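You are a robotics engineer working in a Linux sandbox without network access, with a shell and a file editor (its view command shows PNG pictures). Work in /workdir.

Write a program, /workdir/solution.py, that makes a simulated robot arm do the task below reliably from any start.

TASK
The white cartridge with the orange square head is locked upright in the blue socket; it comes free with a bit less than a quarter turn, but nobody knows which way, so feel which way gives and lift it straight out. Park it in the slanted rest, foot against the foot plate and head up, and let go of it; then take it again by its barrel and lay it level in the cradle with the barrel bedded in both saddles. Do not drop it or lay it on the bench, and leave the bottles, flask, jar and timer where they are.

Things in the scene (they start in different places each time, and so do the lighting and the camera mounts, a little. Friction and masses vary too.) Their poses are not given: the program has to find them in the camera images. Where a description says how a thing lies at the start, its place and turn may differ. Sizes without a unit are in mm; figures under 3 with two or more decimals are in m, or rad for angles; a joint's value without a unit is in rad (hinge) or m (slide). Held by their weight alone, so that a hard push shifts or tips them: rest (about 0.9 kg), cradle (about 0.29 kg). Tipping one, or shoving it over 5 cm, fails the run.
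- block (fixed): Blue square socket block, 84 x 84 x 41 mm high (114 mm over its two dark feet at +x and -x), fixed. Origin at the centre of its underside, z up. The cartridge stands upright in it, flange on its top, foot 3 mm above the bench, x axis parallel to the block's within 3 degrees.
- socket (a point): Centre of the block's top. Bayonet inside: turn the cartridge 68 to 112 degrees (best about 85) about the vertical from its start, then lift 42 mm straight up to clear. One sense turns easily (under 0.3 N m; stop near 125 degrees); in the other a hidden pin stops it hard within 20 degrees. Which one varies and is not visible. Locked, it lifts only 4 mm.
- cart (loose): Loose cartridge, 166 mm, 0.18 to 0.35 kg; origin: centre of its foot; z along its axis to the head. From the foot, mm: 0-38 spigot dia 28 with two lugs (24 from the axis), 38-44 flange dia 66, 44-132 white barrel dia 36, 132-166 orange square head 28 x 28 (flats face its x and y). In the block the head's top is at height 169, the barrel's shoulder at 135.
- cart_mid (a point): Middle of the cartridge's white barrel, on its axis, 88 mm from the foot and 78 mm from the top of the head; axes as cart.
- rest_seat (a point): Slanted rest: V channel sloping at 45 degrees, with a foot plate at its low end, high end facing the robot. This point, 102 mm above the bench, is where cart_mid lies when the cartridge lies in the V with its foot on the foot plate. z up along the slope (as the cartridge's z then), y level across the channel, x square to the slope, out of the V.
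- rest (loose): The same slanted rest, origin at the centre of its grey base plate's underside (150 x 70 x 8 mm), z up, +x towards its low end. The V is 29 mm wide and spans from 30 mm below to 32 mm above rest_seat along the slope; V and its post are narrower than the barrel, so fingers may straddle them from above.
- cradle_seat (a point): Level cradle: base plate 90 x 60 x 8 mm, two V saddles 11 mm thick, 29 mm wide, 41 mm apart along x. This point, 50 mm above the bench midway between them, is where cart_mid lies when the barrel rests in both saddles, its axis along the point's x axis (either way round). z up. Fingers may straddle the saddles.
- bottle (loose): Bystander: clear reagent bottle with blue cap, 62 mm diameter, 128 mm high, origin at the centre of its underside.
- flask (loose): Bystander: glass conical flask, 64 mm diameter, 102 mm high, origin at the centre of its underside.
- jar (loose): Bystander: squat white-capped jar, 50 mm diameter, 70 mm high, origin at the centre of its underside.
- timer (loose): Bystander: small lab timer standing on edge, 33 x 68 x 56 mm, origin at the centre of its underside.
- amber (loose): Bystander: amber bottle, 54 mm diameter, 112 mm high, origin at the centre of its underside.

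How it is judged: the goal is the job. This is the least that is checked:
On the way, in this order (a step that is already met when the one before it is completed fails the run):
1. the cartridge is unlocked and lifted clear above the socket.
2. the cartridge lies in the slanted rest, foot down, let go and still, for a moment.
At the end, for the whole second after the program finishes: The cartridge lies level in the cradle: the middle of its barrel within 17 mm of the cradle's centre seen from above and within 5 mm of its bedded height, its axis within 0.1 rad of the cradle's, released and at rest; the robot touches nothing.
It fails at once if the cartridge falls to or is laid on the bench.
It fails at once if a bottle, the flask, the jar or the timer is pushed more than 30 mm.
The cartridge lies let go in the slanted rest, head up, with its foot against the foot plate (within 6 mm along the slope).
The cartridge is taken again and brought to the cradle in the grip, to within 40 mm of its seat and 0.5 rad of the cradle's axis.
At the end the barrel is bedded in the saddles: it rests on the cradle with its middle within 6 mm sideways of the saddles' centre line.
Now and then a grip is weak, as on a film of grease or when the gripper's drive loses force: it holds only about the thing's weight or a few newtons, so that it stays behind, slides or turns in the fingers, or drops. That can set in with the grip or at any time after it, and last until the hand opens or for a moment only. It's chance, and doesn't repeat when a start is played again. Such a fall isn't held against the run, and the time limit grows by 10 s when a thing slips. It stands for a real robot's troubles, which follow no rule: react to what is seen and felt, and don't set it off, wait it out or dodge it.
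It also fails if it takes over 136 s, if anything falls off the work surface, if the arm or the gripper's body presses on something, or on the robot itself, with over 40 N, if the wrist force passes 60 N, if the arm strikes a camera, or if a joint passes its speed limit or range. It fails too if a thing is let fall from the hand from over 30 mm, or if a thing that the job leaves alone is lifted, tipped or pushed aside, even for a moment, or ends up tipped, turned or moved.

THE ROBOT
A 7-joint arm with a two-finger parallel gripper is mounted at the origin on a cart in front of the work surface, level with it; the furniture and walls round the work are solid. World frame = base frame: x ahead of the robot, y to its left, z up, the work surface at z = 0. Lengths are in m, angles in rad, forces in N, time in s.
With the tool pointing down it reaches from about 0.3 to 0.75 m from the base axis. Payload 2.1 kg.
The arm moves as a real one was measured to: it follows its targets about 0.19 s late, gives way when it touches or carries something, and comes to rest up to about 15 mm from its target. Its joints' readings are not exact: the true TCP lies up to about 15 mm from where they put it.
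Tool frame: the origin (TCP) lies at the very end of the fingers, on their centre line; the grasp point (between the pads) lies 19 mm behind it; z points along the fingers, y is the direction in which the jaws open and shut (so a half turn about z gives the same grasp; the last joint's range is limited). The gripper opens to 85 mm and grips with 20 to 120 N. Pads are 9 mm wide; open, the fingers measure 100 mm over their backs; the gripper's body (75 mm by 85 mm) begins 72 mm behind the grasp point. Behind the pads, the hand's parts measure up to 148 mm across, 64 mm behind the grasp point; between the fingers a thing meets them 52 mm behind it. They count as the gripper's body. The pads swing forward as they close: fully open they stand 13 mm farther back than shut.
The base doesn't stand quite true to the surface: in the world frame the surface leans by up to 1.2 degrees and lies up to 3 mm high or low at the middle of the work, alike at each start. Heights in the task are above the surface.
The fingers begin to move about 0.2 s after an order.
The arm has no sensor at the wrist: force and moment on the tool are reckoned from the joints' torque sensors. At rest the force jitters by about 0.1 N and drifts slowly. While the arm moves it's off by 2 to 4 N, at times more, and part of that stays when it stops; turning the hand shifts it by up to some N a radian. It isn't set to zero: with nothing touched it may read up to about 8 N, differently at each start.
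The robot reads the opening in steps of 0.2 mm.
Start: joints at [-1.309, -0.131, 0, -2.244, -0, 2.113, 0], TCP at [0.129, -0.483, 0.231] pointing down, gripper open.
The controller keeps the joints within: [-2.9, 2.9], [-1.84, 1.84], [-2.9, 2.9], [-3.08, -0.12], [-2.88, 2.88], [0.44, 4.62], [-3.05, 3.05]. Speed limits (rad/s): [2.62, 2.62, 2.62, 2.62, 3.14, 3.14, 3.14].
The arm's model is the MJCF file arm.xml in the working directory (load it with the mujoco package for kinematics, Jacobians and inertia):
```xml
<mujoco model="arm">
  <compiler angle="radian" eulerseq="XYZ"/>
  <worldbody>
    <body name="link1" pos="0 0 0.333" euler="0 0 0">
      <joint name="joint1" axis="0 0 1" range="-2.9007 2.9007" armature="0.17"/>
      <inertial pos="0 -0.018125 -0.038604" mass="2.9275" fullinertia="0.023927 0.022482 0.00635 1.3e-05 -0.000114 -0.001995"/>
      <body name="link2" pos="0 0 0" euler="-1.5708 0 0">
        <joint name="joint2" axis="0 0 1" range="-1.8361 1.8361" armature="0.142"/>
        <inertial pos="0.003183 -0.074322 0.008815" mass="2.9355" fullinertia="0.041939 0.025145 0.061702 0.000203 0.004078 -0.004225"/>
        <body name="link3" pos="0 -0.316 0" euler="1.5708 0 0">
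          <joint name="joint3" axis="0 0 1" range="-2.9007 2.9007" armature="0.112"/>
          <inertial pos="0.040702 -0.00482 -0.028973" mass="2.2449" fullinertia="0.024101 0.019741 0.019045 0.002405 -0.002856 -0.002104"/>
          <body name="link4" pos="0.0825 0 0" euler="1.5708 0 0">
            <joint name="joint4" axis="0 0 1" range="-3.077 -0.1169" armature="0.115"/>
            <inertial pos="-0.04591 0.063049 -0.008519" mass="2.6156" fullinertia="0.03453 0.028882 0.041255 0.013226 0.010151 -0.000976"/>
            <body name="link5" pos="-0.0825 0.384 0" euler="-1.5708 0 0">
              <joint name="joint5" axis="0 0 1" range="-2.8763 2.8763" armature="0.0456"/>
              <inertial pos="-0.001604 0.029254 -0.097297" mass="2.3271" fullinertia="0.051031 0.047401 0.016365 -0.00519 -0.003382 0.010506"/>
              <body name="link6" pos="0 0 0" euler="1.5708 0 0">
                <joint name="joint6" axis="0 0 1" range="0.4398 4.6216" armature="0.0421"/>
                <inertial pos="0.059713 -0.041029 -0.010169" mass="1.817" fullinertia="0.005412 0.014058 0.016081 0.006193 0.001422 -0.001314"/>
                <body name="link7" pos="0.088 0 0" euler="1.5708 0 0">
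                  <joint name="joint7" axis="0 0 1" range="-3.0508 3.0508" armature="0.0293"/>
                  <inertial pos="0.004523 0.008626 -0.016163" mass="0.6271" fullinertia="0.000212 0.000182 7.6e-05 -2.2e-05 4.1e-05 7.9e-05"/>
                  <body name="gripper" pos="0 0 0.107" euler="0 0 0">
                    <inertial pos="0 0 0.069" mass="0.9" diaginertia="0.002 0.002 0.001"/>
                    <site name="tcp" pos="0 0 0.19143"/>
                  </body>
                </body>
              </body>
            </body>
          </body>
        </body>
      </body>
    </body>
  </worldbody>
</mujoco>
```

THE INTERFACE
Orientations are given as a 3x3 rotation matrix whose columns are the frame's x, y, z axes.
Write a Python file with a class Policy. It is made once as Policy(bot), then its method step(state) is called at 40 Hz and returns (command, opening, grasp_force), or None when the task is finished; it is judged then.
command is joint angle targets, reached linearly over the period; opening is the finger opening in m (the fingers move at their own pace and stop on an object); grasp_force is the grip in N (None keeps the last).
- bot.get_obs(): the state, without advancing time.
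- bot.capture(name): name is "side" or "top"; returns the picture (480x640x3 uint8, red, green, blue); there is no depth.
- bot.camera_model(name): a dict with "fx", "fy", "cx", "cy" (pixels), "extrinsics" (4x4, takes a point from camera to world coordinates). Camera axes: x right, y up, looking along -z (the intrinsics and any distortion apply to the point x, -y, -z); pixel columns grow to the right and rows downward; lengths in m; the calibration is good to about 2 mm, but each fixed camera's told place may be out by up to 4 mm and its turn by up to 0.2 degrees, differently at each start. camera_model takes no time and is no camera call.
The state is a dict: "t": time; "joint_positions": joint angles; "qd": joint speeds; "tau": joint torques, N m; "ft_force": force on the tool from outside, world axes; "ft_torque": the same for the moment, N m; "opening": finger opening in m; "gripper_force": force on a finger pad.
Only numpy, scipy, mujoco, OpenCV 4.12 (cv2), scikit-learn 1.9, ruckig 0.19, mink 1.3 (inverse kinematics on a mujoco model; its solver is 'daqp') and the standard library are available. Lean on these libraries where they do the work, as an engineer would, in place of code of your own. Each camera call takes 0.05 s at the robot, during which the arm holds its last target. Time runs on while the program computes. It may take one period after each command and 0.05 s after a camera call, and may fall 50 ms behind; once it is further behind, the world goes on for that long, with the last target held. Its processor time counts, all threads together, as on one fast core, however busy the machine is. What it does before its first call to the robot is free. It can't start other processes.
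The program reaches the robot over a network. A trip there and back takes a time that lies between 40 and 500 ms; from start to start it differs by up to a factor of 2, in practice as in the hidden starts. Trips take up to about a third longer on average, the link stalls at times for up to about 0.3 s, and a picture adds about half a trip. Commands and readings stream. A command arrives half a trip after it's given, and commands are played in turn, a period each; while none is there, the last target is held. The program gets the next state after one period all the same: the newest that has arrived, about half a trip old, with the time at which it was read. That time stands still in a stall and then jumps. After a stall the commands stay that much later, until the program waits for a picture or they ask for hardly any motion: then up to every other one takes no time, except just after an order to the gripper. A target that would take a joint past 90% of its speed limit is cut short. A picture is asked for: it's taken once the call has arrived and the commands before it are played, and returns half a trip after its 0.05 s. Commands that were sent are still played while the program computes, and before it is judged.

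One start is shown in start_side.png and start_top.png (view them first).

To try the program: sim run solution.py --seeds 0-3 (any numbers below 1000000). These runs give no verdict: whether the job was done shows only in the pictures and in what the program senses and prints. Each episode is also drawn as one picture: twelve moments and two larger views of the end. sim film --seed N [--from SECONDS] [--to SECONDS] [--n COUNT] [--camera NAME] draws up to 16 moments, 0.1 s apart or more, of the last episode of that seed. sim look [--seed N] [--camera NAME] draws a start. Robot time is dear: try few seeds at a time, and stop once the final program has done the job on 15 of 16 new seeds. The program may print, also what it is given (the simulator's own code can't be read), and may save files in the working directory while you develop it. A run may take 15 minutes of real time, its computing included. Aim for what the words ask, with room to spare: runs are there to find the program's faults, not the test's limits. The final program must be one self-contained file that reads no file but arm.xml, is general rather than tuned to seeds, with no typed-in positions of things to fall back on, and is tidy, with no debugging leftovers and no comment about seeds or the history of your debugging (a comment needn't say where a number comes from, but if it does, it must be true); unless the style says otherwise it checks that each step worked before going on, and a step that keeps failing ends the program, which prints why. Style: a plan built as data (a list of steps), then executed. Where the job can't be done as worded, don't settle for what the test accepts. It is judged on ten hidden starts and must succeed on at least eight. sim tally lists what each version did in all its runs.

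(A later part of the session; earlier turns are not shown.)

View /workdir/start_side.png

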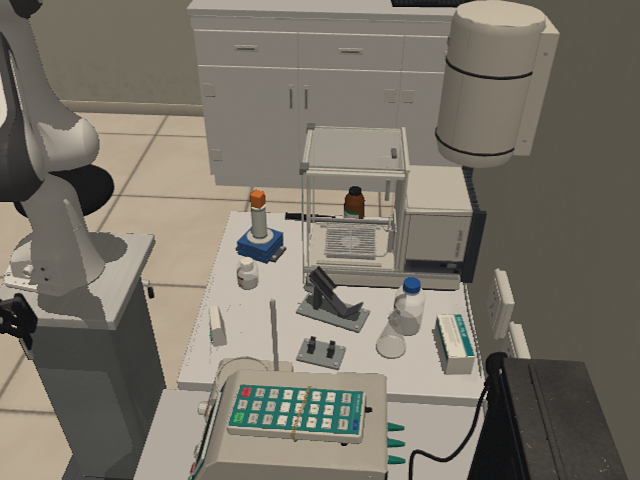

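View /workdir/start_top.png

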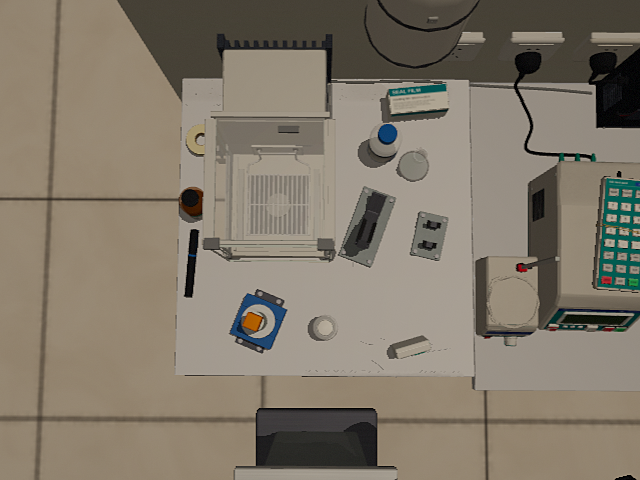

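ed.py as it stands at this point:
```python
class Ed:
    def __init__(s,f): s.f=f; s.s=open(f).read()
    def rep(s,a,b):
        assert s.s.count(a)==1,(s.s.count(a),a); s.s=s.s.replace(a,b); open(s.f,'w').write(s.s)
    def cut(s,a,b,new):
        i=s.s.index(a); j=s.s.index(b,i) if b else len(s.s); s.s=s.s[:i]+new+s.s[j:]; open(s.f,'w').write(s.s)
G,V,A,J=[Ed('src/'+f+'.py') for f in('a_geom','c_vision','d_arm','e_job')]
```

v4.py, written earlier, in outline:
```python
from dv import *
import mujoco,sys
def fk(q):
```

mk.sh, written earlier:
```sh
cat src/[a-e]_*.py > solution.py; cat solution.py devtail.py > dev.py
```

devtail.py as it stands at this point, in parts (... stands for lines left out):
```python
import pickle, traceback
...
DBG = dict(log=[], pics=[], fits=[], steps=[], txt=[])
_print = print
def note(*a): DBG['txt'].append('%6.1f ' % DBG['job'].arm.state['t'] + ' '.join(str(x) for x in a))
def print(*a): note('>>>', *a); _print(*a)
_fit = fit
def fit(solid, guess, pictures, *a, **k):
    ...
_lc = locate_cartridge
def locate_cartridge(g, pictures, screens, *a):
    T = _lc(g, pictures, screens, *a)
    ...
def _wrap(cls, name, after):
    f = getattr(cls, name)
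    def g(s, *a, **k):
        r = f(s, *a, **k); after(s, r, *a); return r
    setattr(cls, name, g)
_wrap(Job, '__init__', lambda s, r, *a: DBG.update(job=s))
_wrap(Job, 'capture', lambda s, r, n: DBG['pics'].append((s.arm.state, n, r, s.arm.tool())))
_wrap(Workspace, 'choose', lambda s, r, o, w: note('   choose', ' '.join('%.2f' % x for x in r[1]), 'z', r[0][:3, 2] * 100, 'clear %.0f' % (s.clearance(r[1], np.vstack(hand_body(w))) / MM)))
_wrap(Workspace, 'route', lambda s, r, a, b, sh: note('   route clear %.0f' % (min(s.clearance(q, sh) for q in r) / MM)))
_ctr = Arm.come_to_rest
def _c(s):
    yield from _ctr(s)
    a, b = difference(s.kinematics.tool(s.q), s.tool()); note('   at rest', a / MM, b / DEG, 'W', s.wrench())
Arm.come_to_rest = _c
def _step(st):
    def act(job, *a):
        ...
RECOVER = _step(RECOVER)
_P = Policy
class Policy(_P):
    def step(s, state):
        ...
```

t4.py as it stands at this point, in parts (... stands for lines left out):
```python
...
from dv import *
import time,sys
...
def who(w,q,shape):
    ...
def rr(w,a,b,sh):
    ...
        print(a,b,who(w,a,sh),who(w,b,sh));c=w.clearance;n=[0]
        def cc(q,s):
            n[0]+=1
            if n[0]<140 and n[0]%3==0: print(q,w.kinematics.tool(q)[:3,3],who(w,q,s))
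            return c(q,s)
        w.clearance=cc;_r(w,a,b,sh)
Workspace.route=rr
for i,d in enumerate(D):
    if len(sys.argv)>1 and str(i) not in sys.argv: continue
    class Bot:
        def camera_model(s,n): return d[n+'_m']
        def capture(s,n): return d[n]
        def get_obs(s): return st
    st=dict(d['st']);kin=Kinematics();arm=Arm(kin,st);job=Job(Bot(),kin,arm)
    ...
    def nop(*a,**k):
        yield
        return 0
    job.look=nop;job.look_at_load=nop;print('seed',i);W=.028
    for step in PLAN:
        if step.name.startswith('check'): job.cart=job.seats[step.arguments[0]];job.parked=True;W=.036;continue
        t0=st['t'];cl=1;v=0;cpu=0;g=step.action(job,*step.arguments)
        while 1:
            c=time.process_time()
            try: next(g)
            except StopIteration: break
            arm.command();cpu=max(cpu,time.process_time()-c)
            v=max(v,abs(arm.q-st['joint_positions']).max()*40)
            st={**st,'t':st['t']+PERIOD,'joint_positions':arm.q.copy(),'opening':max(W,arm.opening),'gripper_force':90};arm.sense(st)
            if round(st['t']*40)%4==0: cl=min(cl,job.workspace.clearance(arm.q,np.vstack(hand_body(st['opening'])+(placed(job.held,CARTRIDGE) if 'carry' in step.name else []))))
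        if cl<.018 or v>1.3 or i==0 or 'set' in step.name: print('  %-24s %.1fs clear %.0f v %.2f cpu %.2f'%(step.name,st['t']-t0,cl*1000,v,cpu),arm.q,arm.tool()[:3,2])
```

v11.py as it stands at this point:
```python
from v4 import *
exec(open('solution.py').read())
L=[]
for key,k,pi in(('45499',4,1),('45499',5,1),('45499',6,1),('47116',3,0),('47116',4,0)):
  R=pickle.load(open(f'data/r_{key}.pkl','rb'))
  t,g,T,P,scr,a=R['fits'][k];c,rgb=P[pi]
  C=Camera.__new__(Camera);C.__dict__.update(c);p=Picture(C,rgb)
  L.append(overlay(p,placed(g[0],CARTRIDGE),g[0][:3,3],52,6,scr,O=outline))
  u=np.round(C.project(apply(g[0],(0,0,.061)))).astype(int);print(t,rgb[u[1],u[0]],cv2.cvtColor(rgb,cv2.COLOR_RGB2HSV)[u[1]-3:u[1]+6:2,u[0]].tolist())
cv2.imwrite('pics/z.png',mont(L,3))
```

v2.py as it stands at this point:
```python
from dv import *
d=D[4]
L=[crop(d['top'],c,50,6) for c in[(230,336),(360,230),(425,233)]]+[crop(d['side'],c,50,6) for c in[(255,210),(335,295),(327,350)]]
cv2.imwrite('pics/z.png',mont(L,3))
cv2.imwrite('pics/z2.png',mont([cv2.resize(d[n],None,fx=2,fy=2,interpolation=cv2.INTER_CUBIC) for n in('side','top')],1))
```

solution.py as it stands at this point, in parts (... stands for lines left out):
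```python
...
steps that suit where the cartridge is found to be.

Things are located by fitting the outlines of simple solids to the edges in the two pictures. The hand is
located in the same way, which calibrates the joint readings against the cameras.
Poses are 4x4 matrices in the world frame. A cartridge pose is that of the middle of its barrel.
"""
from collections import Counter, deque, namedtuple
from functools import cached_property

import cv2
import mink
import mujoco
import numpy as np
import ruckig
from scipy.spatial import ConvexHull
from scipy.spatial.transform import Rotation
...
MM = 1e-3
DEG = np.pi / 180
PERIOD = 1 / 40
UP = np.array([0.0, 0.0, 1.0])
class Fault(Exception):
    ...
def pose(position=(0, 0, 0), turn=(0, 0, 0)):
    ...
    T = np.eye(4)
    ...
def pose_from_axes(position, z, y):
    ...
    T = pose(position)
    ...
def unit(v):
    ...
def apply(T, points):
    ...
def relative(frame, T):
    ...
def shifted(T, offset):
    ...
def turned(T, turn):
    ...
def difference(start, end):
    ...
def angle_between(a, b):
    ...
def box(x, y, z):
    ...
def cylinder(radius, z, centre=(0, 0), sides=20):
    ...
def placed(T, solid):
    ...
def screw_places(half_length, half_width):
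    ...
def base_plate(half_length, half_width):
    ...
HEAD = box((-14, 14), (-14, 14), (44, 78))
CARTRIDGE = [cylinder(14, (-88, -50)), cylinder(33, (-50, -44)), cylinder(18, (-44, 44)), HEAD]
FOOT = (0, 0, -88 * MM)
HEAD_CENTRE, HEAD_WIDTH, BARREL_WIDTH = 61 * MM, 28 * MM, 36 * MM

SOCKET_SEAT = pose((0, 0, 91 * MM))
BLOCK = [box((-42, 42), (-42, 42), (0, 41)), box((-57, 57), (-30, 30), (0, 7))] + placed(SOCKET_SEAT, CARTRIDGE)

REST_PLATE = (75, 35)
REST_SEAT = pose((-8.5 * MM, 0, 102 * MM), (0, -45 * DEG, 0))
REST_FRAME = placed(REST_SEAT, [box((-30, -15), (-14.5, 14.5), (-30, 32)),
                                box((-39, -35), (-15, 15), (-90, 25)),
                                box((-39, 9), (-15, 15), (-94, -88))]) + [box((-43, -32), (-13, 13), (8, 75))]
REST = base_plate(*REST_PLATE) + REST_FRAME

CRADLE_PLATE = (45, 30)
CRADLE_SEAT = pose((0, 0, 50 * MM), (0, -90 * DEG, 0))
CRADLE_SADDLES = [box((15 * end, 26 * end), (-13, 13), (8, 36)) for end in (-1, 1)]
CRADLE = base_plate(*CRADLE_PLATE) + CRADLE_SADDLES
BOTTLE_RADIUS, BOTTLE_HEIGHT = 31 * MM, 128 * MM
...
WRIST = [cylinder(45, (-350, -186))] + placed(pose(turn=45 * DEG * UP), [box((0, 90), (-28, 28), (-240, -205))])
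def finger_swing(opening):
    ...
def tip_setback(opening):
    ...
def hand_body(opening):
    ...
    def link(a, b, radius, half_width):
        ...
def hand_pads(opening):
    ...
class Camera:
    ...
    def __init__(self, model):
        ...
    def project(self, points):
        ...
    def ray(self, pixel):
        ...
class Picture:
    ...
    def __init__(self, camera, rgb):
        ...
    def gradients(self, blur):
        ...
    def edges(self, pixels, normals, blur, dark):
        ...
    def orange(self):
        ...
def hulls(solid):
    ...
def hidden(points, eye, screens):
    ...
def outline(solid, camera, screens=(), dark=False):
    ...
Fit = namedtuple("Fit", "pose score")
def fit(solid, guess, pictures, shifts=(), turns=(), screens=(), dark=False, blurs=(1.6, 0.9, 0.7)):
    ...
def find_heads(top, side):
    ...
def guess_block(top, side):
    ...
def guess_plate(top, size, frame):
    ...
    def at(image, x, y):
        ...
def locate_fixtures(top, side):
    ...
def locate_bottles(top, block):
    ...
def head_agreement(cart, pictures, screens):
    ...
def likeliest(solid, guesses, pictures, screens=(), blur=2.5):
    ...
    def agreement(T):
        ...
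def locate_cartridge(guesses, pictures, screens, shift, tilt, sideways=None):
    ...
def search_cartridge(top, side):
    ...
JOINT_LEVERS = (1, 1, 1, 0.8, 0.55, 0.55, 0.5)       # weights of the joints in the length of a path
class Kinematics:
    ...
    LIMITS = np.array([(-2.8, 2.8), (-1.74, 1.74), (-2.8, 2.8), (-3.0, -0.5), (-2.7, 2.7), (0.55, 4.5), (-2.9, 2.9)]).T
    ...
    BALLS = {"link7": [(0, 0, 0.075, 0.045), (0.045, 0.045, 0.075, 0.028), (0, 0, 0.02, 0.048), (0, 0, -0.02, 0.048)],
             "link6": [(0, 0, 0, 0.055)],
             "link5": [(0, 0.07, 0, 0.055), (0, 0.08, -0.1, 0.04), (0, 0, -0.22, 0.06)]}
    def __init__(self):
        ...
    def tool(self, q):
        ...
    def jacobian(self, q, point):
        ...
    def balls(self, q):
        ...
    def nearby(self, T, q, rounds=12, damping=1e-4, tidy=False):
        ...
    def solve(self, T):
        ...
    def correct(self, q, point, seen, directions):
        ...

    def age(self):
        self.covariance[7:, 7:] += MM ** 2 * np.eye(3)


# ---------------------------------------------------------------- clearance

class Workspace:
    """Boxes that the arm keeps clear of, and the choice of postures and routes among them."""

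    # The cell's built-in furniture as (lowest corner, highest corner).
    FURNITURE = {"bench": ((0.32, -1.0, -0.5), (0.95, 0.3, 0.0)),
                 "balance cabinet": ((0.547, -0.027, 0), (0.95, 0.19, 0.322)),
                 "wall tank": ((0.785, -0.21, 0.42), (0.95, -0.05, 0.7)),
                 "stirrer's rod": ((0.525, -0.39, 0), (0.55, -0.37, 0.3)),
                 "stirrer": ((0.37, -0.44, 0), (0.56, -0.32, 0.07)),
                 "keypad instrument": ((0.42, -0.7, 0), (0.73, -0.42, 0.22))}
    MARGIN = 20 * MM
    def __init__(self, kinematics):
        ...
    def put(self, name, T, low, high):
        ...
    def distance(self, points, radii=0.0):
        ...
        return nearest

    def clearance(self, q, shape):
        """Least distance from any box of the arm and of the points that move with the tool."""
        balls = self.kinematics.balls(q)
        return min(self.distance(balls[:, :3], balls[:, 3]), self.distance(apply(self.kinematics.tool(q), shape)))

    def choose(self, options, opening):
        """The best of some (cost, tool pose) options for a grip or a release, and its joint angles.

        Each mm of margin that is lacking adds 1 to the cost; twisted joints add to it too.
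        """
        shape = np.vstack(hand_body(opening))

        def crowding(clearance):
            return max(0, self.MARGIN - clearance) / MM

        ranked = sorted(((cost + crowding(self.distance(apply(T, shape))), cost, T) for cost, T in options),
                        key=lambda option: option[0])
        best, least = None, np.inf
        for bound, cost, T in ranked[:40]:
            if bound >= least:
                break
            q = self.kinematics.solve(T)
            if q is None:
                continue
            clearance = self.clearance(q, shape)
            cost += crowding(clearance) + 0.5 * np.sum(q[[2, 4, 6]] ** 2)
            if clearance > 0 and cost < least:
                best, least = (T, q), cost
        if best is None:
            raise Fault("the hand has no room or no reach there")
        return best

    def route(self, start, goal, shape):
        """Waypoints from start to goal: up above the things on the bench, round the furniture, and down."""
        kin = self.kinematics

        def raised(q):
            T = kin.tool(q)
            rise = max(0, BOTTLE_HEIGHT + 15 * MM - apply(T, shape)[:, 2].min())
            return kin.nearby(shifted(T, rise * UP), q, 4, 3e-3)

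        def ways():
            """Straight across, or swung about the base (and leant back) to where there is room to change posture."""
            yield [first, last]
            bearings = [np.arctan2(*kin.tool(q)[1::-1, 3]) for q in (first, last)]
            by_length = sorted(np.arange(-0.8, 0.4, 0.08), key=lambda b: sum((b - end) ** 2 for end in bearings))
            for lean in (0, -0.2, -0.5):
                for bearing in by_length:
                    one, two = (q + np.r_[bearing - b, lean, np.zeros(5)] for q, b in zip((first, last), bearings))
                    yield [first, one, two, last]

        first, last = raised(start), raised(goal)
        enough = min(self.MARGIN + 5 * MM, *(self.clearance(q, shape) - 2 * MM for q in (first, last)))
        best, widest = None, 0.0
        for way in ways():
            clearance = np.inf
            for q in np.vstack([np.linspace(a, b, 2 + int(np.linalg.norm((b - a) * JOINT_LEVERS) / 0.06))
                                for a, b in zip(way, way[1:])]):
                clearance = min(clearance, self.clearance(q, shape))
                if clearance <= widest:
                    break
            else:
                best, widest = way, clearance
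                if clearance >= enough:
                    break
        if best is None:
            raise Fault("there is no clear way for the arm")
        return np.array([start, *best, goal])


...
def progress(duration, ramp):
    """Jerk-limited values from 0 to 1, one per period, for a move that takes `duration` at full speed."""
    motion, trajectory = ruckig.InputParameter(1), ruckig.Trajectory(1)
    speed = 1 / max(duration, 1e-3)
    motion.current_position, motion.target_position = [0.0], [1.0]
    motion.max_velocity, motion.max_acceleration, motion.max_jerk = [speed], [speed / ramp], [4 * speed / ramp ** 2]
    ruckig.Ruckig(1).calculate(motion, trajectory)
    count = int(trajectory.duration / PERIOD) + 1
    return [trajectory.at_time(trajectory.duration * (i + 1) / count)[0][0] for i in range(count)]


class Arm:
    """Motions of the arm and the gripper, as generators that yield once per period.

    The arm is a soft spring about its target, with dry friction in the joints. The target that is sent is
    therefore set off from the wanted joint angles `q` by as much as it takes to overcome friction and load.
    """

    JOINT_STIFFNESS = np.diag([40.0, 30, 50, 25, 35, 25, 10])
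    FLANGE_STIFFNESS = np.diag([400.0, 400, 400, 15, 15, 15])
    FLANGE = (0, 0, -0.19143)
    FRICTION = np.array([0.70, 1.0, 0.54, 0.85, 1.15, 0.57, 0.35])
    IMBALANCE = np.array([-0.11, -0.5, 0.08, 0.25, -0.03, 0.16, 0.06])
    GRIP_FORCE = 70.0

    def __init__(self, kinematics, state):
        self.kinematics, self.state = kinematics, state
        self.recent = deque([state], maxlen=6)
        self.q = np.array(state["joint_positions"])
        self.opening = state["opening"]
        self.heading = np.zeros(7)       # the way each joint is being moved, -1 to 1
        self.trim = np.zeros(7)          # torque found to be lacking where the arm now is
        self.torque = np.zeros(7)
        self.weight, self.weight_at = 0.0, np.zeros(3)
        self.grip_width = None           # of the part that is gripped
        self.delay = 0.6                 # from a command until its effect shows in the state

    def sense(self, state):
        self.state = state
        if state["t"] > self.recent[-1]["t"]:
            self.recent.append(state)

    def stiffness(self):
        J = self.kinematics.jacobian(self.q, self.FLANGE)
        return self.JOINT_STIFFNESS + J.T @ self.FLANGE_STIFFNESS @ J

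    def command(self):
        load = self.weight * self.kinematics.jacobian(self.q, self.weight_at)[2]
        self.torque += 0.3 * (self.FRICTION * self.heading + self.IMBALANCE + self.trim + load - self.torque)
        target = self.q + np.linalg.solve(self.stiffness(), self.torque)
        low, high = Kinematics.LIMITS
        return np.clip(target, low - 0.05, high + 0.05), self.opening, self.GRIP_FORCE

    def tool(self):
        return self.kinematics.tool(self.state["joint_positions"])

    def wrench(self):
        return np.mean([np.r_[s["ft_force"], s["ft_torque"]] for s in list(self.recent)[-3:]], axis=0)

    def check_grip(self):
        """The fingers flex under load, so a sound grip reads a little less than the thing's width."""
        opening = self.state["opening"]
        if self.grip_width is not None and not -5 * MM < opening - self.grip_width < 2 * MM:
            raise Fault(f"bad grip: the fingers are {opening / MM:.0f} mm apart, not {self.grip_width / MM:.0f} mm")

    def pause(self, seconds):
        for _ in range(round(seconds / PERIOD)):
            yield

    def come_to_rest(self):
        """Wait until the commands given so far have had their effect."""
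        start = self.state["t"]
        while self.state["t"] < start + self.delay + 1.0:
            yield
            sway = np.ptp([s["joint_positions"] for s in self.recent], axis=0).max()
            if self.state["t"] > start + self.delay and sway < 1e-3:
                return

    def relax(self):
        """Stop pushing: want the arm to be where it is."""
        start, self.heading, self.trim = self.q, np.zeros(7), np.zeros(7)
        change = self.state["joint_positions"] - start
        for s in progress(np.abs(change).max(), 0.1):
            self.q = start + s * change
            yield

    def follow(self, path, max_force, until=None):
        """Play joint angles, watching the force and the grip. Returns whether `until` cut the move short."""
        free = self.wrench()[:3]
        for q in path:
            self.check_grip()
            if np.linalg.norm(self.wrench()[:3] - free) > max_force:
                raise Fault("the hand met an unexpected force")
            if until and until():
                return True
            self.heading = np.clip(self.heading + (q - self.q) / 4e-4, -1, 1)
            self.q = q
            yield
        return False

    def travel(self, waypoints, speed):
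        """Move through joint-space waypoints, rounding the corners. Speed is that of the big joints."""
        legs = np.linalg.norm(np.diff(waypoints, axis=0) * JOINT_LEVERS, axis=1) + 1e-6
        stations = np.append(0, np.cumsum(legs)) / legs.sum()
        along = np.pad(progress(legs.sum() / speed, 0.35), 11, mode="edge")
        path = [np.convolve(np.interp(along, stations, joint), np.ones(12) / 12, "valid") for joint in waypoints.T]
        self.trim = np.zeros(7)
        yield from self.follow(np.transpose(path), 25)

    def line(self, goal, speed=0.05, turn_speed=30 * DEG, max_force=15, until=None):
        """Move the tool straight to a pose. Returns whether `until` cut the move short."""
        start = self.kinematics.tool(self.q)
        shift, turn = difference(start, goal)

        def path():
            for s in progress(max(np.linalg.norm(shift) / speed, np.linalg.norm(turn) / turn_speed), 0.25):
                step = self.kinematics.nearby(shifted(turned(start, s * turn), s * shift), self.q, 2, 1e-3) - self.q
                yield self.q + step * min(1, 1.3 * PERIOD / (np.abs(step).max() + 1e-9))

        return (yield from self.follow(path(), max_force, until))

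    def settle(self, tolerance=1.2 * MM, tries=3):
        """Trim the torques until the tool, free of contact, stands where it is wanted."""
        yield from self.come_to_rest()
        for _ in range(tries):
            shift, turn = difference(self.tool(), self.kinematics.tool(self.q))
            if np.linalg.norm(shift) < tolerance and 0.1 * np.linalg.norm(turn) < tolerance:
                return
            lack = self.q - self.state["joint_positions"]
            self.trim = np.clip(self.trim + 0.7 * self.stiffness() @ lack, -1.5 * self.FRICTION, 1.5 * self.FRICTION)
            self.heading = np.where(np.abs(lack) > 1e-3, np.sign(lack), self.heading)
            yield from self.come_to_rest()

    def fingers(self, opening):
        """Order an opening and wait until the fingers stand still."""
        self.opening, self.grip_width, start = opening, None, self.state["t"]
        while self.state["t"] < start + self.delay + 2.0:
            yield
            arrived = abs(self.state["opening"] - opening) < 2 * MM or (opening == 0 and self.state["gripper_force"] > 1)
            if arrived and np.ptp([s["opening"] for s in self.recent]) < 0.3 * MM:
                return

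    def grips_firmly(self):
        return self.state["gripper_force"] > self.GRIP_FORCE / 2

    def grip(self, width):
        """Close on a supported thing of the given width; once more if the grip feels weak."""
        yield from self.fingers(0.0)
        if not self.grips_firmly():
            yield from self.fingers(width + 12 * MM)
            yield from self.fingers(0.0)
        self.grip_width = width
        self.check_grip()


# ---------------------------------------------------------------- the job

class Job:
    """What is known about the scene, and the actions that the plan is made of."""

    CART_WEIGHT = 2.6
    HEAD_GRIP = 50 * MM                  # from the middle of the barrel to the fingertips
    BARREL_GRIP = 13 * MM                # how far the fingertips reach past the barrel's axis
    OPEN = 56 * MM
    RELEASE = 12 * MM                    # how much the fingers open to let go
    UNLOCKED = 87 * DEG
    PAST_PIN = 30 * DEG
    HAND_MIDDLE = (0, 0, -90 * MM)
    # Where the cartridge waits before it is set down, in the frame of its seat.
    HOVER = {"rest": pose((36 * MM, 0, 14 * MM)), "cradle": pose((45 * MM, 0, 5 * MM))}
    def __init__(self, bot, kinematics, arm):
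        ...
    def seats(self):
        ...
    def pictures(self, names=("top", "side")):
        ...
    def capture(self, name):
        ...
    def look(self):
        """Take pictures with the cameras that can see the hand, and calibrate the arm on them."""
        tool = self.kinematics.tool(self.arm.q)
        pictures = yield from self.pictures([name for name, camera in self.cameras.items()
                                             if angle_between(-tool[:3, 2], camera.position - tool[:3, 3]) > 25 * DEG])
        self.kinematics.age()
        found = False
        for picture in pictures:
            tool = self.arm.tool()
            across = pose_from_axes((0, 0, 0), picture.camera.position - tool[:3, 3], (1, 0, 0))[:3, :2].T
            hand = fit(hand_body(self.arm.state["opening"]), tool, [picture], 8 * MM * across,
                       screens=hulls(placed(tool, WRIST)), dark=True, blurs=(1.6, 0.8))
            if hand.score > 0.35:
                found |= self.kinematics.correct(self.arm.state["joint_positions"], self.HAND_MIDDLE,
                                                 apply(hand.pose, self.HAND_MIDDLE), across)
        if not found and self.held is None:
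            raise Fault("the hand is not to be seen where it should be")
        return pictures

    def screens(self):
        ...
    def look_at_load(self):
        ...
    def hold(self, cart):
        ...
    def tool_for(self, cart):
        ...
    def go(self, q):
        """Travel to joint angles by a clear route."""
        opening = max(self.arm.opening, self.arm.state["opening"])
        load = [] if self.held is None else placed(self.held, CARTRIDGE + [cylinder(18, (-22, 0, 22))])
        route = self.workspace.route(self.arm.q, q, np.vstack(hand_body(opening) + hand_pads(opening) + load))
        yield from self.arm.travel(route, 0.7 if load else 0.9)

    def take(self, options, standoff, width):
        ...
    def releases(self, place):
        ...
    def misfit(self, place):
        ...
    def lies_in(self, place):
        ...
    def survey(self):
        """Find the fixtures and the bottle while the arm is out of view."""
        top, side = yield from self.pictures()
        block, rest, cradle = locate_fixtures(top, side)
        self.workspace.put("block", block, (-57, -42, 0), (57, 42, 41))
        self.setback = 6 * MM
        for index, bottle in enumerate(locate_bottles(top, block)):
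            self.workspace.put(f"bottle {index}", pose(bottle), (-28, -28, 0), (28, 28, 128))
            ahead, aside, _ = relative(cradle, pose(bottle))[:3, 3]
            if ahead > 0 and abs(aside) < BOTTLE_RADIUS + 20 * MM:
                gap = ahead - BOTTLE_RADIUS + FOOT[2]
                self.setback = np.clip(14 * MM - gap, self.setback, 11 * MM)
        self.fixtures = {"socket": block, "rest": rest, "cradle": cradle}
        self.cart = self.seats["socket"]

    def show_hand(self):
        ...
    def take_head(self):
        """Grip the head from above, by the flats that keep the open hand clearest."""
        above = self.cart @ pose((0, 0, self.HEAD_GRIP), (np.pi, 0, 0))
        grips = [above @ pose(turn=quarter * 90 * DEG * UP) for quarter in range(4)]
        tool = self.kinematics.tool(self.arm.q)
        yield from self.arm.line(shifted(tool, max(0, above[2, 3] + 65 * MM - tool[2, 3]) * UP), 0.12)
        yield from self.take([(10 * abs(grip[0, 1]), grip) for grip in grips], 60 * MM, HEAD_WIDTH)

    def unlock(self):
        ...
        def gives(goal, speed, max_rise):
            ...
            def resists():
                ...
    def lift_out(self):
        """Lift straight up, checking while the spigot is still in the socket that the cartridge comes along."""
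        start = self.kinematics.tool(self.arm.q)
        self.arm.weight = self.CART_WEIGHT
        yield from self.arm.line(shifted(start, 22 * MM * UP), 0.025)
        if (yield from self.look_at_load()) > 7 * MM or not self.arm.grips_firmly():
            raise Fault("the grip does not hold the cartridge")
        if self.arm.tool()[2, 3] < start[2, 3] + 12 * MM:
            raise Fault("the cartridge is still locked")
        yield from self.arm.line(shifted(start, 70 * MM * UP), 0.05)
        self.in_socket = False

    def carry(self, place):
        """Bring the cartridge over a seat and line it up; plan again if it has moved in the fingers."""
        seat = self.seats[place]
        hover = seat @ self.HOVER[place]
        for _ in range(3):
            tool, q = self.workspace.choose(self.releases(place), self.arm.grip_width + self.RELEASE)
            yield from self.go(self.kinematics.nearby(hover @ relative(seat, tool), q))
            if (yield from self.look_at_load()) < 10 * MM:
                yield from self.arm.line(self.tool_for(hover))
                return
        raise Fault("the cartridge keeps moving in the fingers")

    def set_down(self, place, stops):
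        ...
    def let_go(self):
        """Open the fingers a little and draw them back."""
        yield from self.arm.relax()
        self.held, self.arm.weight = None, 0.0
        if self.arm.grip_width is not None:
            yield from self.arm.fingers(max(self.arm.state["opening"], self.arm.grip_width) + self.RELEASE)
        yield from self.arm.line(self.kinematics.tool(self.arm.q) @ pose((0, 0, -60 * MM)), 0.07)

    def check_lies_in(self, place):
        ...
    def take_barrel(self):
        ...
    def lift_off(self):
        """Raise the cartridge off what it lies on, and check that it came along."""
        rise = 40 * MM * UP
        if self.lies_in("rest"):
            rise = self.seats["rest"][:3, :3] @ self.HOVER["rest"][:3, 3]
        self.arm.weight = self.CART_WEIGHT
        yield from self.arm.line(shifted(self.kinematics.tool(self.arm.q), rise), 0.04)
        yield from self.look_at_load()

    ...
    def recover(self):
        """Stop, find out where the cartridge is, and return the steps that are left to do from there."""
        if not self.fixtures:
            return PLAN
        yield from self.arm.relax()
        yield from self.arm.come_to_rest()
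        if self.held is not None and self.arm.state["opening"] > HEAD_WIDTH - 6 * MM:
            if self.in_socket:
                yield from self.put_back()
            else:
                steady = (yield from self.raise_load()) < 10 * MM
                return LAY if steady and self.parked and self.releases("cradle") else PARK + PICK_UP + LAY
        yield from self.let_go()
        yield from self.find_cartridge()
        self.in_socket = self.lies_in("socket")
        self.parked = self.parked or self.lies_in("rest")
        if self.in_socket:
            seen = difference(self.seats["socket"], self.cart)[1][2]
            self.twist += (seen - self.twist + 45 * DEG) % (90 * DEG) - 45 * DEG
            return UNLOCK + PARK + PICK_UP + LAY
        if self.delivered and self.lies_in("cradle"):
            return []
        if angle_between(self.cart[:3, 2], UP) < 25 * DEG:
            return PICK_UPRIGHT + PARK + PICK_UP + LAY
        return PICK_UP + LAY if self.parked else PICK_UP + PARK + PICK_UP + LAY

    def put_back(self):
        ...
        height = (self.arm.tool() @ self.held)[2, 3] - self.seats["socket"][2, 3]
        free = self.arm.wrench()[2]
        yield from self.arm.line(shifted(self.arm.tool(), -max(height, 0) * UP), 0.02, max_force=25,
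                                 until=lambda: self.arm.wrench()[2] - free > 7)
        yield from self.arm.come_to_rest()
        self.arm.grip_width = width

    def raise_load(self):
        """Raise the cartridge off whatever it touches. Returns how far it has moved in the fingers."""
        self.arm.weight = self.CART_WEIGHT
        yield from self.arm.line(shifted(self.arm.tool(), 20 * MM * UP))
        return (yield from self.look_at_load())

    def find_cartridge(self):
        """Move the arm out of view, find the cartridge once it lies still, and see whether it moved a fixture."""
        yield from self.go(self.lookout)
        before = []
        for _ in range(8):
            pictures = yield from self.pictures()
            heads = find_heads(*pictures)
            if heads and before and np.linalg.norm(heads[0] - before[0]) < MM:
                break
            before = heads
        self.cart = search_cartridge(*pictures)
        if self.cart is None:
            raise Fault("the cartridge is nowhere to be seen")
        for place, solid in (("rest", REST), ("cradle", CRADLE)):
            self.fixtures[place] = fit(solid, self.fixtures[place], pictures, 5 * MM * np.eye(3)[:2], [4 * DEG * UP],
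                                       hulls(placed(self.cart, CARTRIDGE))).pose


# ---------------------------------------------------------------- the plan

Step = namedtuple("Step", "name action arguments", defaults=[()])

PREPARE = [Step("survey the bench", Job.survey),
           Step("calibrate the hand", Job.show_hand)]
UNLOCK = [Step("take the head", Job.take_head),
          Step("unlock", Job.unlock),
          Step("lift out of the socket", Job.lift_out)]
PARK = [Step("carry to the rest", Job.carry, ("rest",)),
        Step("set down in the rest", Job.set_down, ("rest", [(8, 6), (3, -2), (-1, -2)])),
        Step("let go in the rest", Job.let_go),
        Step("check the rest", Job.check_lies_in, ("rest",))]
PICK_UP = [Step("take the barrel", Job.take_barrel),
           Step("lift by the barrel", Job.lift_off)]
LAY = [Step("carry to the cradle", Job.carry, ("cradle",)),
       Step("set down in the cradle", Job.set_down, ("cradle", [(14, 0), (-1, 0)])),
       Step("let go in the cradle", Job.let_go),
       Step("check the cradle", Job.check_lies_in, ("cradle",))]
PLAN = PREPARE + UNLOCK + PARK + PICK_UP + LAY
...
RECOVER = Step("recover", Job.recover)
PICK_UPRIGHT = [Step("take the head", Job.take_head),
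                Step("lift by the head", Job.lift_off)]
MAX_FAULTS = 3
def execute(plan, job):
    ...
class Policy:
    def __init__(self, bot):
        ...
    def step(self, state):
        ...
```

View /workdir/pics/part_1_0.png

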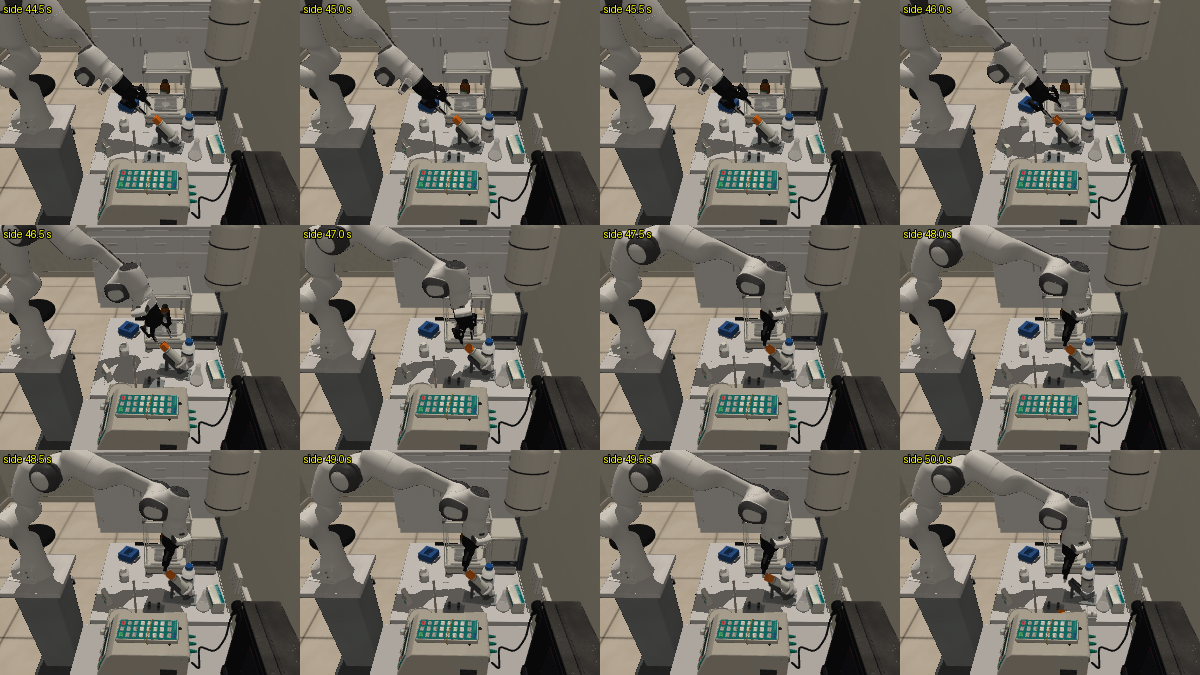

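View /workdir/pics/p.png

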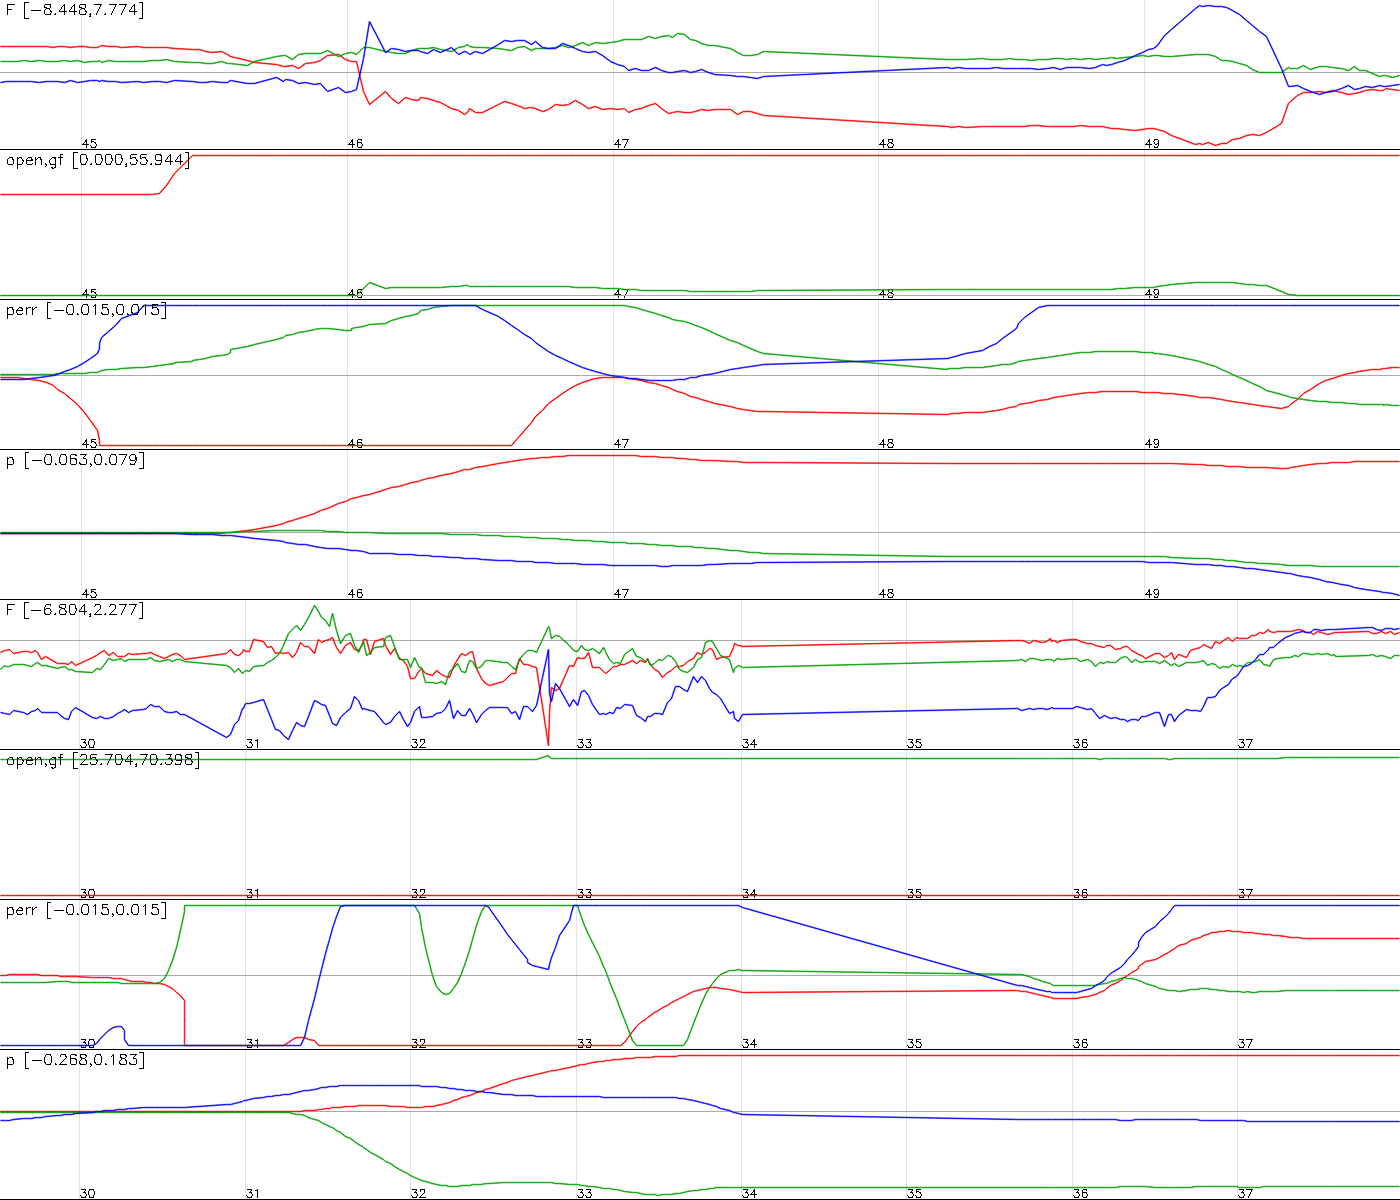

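```bash
cd /workdir; python - <<'E'
from ed import *
A.cut("class Workspace","    def choose",'''class Obstacle:
    """A box with its lowest and highest corners given in mm in the frame T."""

    def __init__(self, low, high, T=np.eye(4)):
        self.low, self.high, self.inverse = MM * np.array(low), MM * np.array(high), np.linalg.inv(T)

    def distance(self, points):
        local = apply(self.inverse, points)
        beyond = np.maximum(self.low - local, local - self.high)
        return np.linalg.norm(np.maximum(beyond, 0), axis=1) + np.minimum(beyond.max(1), 0)


class Workspace:
    """What the arm keeps clear of, and the choice of postures and routes."""

    # The cell's built-in furniture.
    FURNITURE = [Obstacle((320, -1000, -500), (950, 300, 0)),            # bench
                 Obstacle((547, -27, 0), (950, 190, 322)),               # balance cabinet
                 Obstacle((785, -210, 420), (950, -50, 700)),            # tank on the wall
                 Obstacle((370, -440, 0), (560, -320, 70)),              # stirrer
                 Obstacle((525, -390, 0), (550, -370, 300)),             # its rod
                 Obstacle((420, -700, 0), (730, -420, 220))]             # instrument with a keypad
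    # Anything loose on the bench is within this layer; the arm enters it only from above.
    LOOSE_THINGS = Obstacle((320, -320, -500), (950, 300, BOTTLE_HEIGHT / MM))
    MARGIN = 20 * MM

    def __init__(self, kinematics):
        self.kinematics = kinematics
        self.obstacles = list(self.FURNITURE)

    def clearance(self, q, shape, obstacles):
        """Least distance from the obstacles of the arm and of the points, `shape`, that move with the tool."""
        balls = self.kinematics.balls(q)
        points = np.vstack([balls[:, :3], apply(self.kinematics.tool(q), shape)])
        radii = np.pad(balls[:, 3], (0, len(shape)))
        return min((obstacle.distance(points) - radii).min() for obstacle in obstacles)

''')
A.cut("        ranked = sorted(","        best, least",'''        def hand_clearance(T):
            return min(obstacle.distance(apply(T, shape)).min() for obstacle in self.obstacles)

        ranked = sorted(((cost + crowding(hand_clearance(T)), cost, T) for cost, T in options), key=lambda r: r[0])
''')
A.rep("            clearance = self.clearance(q, shape)\n","            clearance = self.clearance(q, shape, self.obstacles)\n")
A.cut("    def route","        def ways",'''    def route(self, start, goal, shape, things):
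        """Waypoints from start to goal: up above the things on the bench, round the furniture, and down."""
        kin = self.kinematics
        below = [self.LOOSE_THINGS, *things]
        obstacles = self.obstacles + below

        def raised(q):
            T, rise = kin.tool(q), 0.0
            while min(thing.distance(apply(T, shape) + rise * UP).min() for thing in below) < 1.5 * self.MARGIN:
                rise += 5 * MM
            return kin.nearby(shifted(T, rise * UP), q, 5, 3e-3)

''')
A.rep("for lean in (0, -0.2, -0.5):\n                for bearing in by_length:\n                    one, two = (q + np.r_[bearing - b, lean, np.zeros(5)] for q, b in zip((first, last), bearings))\n                    yield [first, one, two, last]",
"""for bearing, lean in sorted(detours, key=lambda d: sum((d[0] - end) ** 2 for end in bearings) - d[1]):
                one, two = (q + np.r_[bearing - b, lean, np.zeros(5)] for q, b in zip((first, last), bearings))
                yield [first, one, two, last]""")
A.cut("            by_length =","            for bearing, lean","            detours = product(np.arange(-0.8, 0.4, 0.08), (0, -0.06, -0.12, -0.25, -0.5))\n")
G.rep("from functools import cached_property\n","from functools import cached_property\nfrom itertools import product\n")
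A.rep("min(self.MARGIN + 5 * MM, *(self.clearance(q, shape) - 2","min(self.MARGIN, *(self.clearance(q, shape, obstacles) - 2")
A.rep("min(clearance, self.clearance(q, shape))","min(clearance, self.clearance(q, shape, obstacles))")
A.rep('''            if until and until():''','''            if self.opening == self.OPEN and self.state["gripper_force"] > 1:
                raise Fault("a finger touched something")
            if until and until():''')
A.rep("    GRIP_FORCE = 70.0\n","    GRIP_FORCE = 70.0\n    OPEN = 58 * MM                       # the opening with which the empty hand moves about\n    RELEASE = 12 * MM                    # how much the fingers open to let go\n")
A.rep("width + 12 * MM","width + self.RELEASE")
A.rep('''            yield from self.come_to_rest()

    def fingers''','''            yield from self.come_to_rest()
            if np.linalg.norm(difference(self.tool(), self.kinematics.tool(self.q))[0]) > 7 * MM:
                raise Fault("something is in the way")

    def fingers''')
A.rep("        if not self.grips_firmly():","        if self.state[\"opening\"] > width / 2 and not self.grips_firmly():")
J.cut("    OPEN = 56","    UNLOCKED","")
J.s=J.s.replace("self.OPEN","Arm.OPEN").replace("self.RELEASE","Arm.RELEASE")
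J.rep("pose((36 * MM, 0, 14 * MM))","pose((38 * MM, 0, 7 * MM))")
J.rep("[(8, 6), (3, -2), (-1, -2)]","[(9, 6), (4, -2), (0, -2)]")
G.rep("-8.5 * MM, 0, 102","-7.5 * MM, 0, 102")
J.cut("        route = self.workspace.route","    def take(",'''        things = [] if load else [Obstacle(part.min(0) / MM, part.max(0) / MM, self.cart) for part in CARTRIDGE]
        route = self.workspace.route(self.arm.q, q, np.vstack(hand_body(opening) + hand_pads(opening) + load), things)
        yield from self.arm.travel(route, 0.7 if load else 0.9)

''')
J.rep('self.workspace.put("block", block, (-57, -42, 0), (57, 42, 41))','self.workspace.obstacles.append(Obstacle((-57, -42, 0), (57, 42, 41), block))')
J.rep('for index, bottle in enumerate(locate_bottles(top, block)):\n            self.workspace.put(f"bottle {index}", pose(bottle), (-28, -28, 0), (28, 28, 128))','for bottle in locate_bottles(top, block):\n            self.workspace.obstacles.append(Obstacle((-31, -31, 0), (31, 31, 128), pose(bottle)))')
J.cut("        tool = self.kinematics.tool(self.arm.q)\n        yield from self.arm.line(shifted(tool, max(0, above","        yield from self.take([(10","")
J.cut("        rise = 40 * MM * UP","        yield from self.look_at_load()\n\n    # ---- rec",'''        tool, rest = self.kinematics.tool(self.arm.q), self.seats["rest"]
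        rise = 35 * MM * UP
        if np.linalg.norm(difference(rest, tool @ self.held)[0]) < 25 * MM:
            rise = rest[:3, :3] @ self.HOVER["rest"][:3, 3]      # straight up, the flange would catch on the V
        self.arm.weight = self.CART_WEIGHT
        yield from self.arm.line(shifted(tool, rise), 0.04)
''')
J.rep("        yield from self.look_at_load()\n\n    # ---- rec","        return (yield from self.look_at_load())\n\n    # ---- rec")
J.rep('lies on, and check that it came along."""','lies on, and see that it came along. Returns how far it slipped."""')
J.cut("    def raise_load","    def find_cart","");J.rep("self.raise_load()","self.lift_off()")
d=Ed('devtail.py');d.rep("np.vstack(hand_body(w)))","np.vstack(hand_body(w)), s.obstacles)");d.rep("lambda s, r, a, b, sh: note('   route clear %.0f' % (min(s.clearance(q, sh) for","lambda s, r, a, b, sh, th: note('   route', len(r), (r[2] - r[1])[:2] * 100, 'clear %.0f' % (min(s.clearance(q, sh, s.obstacles) for")
t=Ed('t4.py');t.cut("def who","for i,d in","");t.rep("if 'carry' in step.name else []))))","if 'carry' in step.name else [])),job.workspace.obstacles+([Obstacle(p.min(0)/MM,p.max(0)/MM,job.cart) for p in CARTRIDGE] if 'take' in step.name and 0 else [])+([Obstacle((-40,-15,-30),(-15,15,32),job.seats['rest'])] if 'cradle' in step.name else [])))")
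t.rep(" or 'set' in step.name"," or st['t']-t0>6.5 or cpu>.6")
E
sh mk.sh; OMP_NUM_THREADS=1 python t4.py | cut -c1-120
cat > v12.py <<'E'
from v4 import *
exec(open('solution.py').read());L=[]
for key in sys.argv[1:]:
  R=pickle.load(open(f'data/r_{key}.pkl','rb'))
  t,g,T,P,scr,a=R['fits'][-1];print(key,relative(g[0],T)[:3,2]/DEG)
  for c,rgb in P:
    C=Camera.__new__(Camera);C.__dict__.update(c)
    L.append(overlay(Picture(C,rgb),placed(g[0],CARTRIDGE)+placed(g[0]@pose((0,0,-.006))@np.linalg.inv(CRADLE_SEAT),CRADLE),T[:3,3],52,8,scr,O=outline))
cv2.imwrite('pics/z.png',mont(L,2))
E
python v12.py 48292 46763
```

View /workdir/pics/z.png

```text
seed 0
  survey the bench         0.4s clear 235 v 0.00 cpu 0.00 [-1.31 -0.13  0.   -2.24 -0.    2.11  0.  ] [ 0. -0. -1.]
48292 [-2.5527 -0.1657 57.2386]
46763 [-1.4435 -1.349  57.2617]
Traceback (most recent call last):
  File "/workdir/t4.py", line 24, in <module>
    try: next(g)
         ~~~~^^^
  File "<string>", line 980, in show_hand
  File "<string>", line 910, in go
  File "<string>", line 746, in travel
  File "<string>", line 731, in follow
Fault: a finger touched something
```

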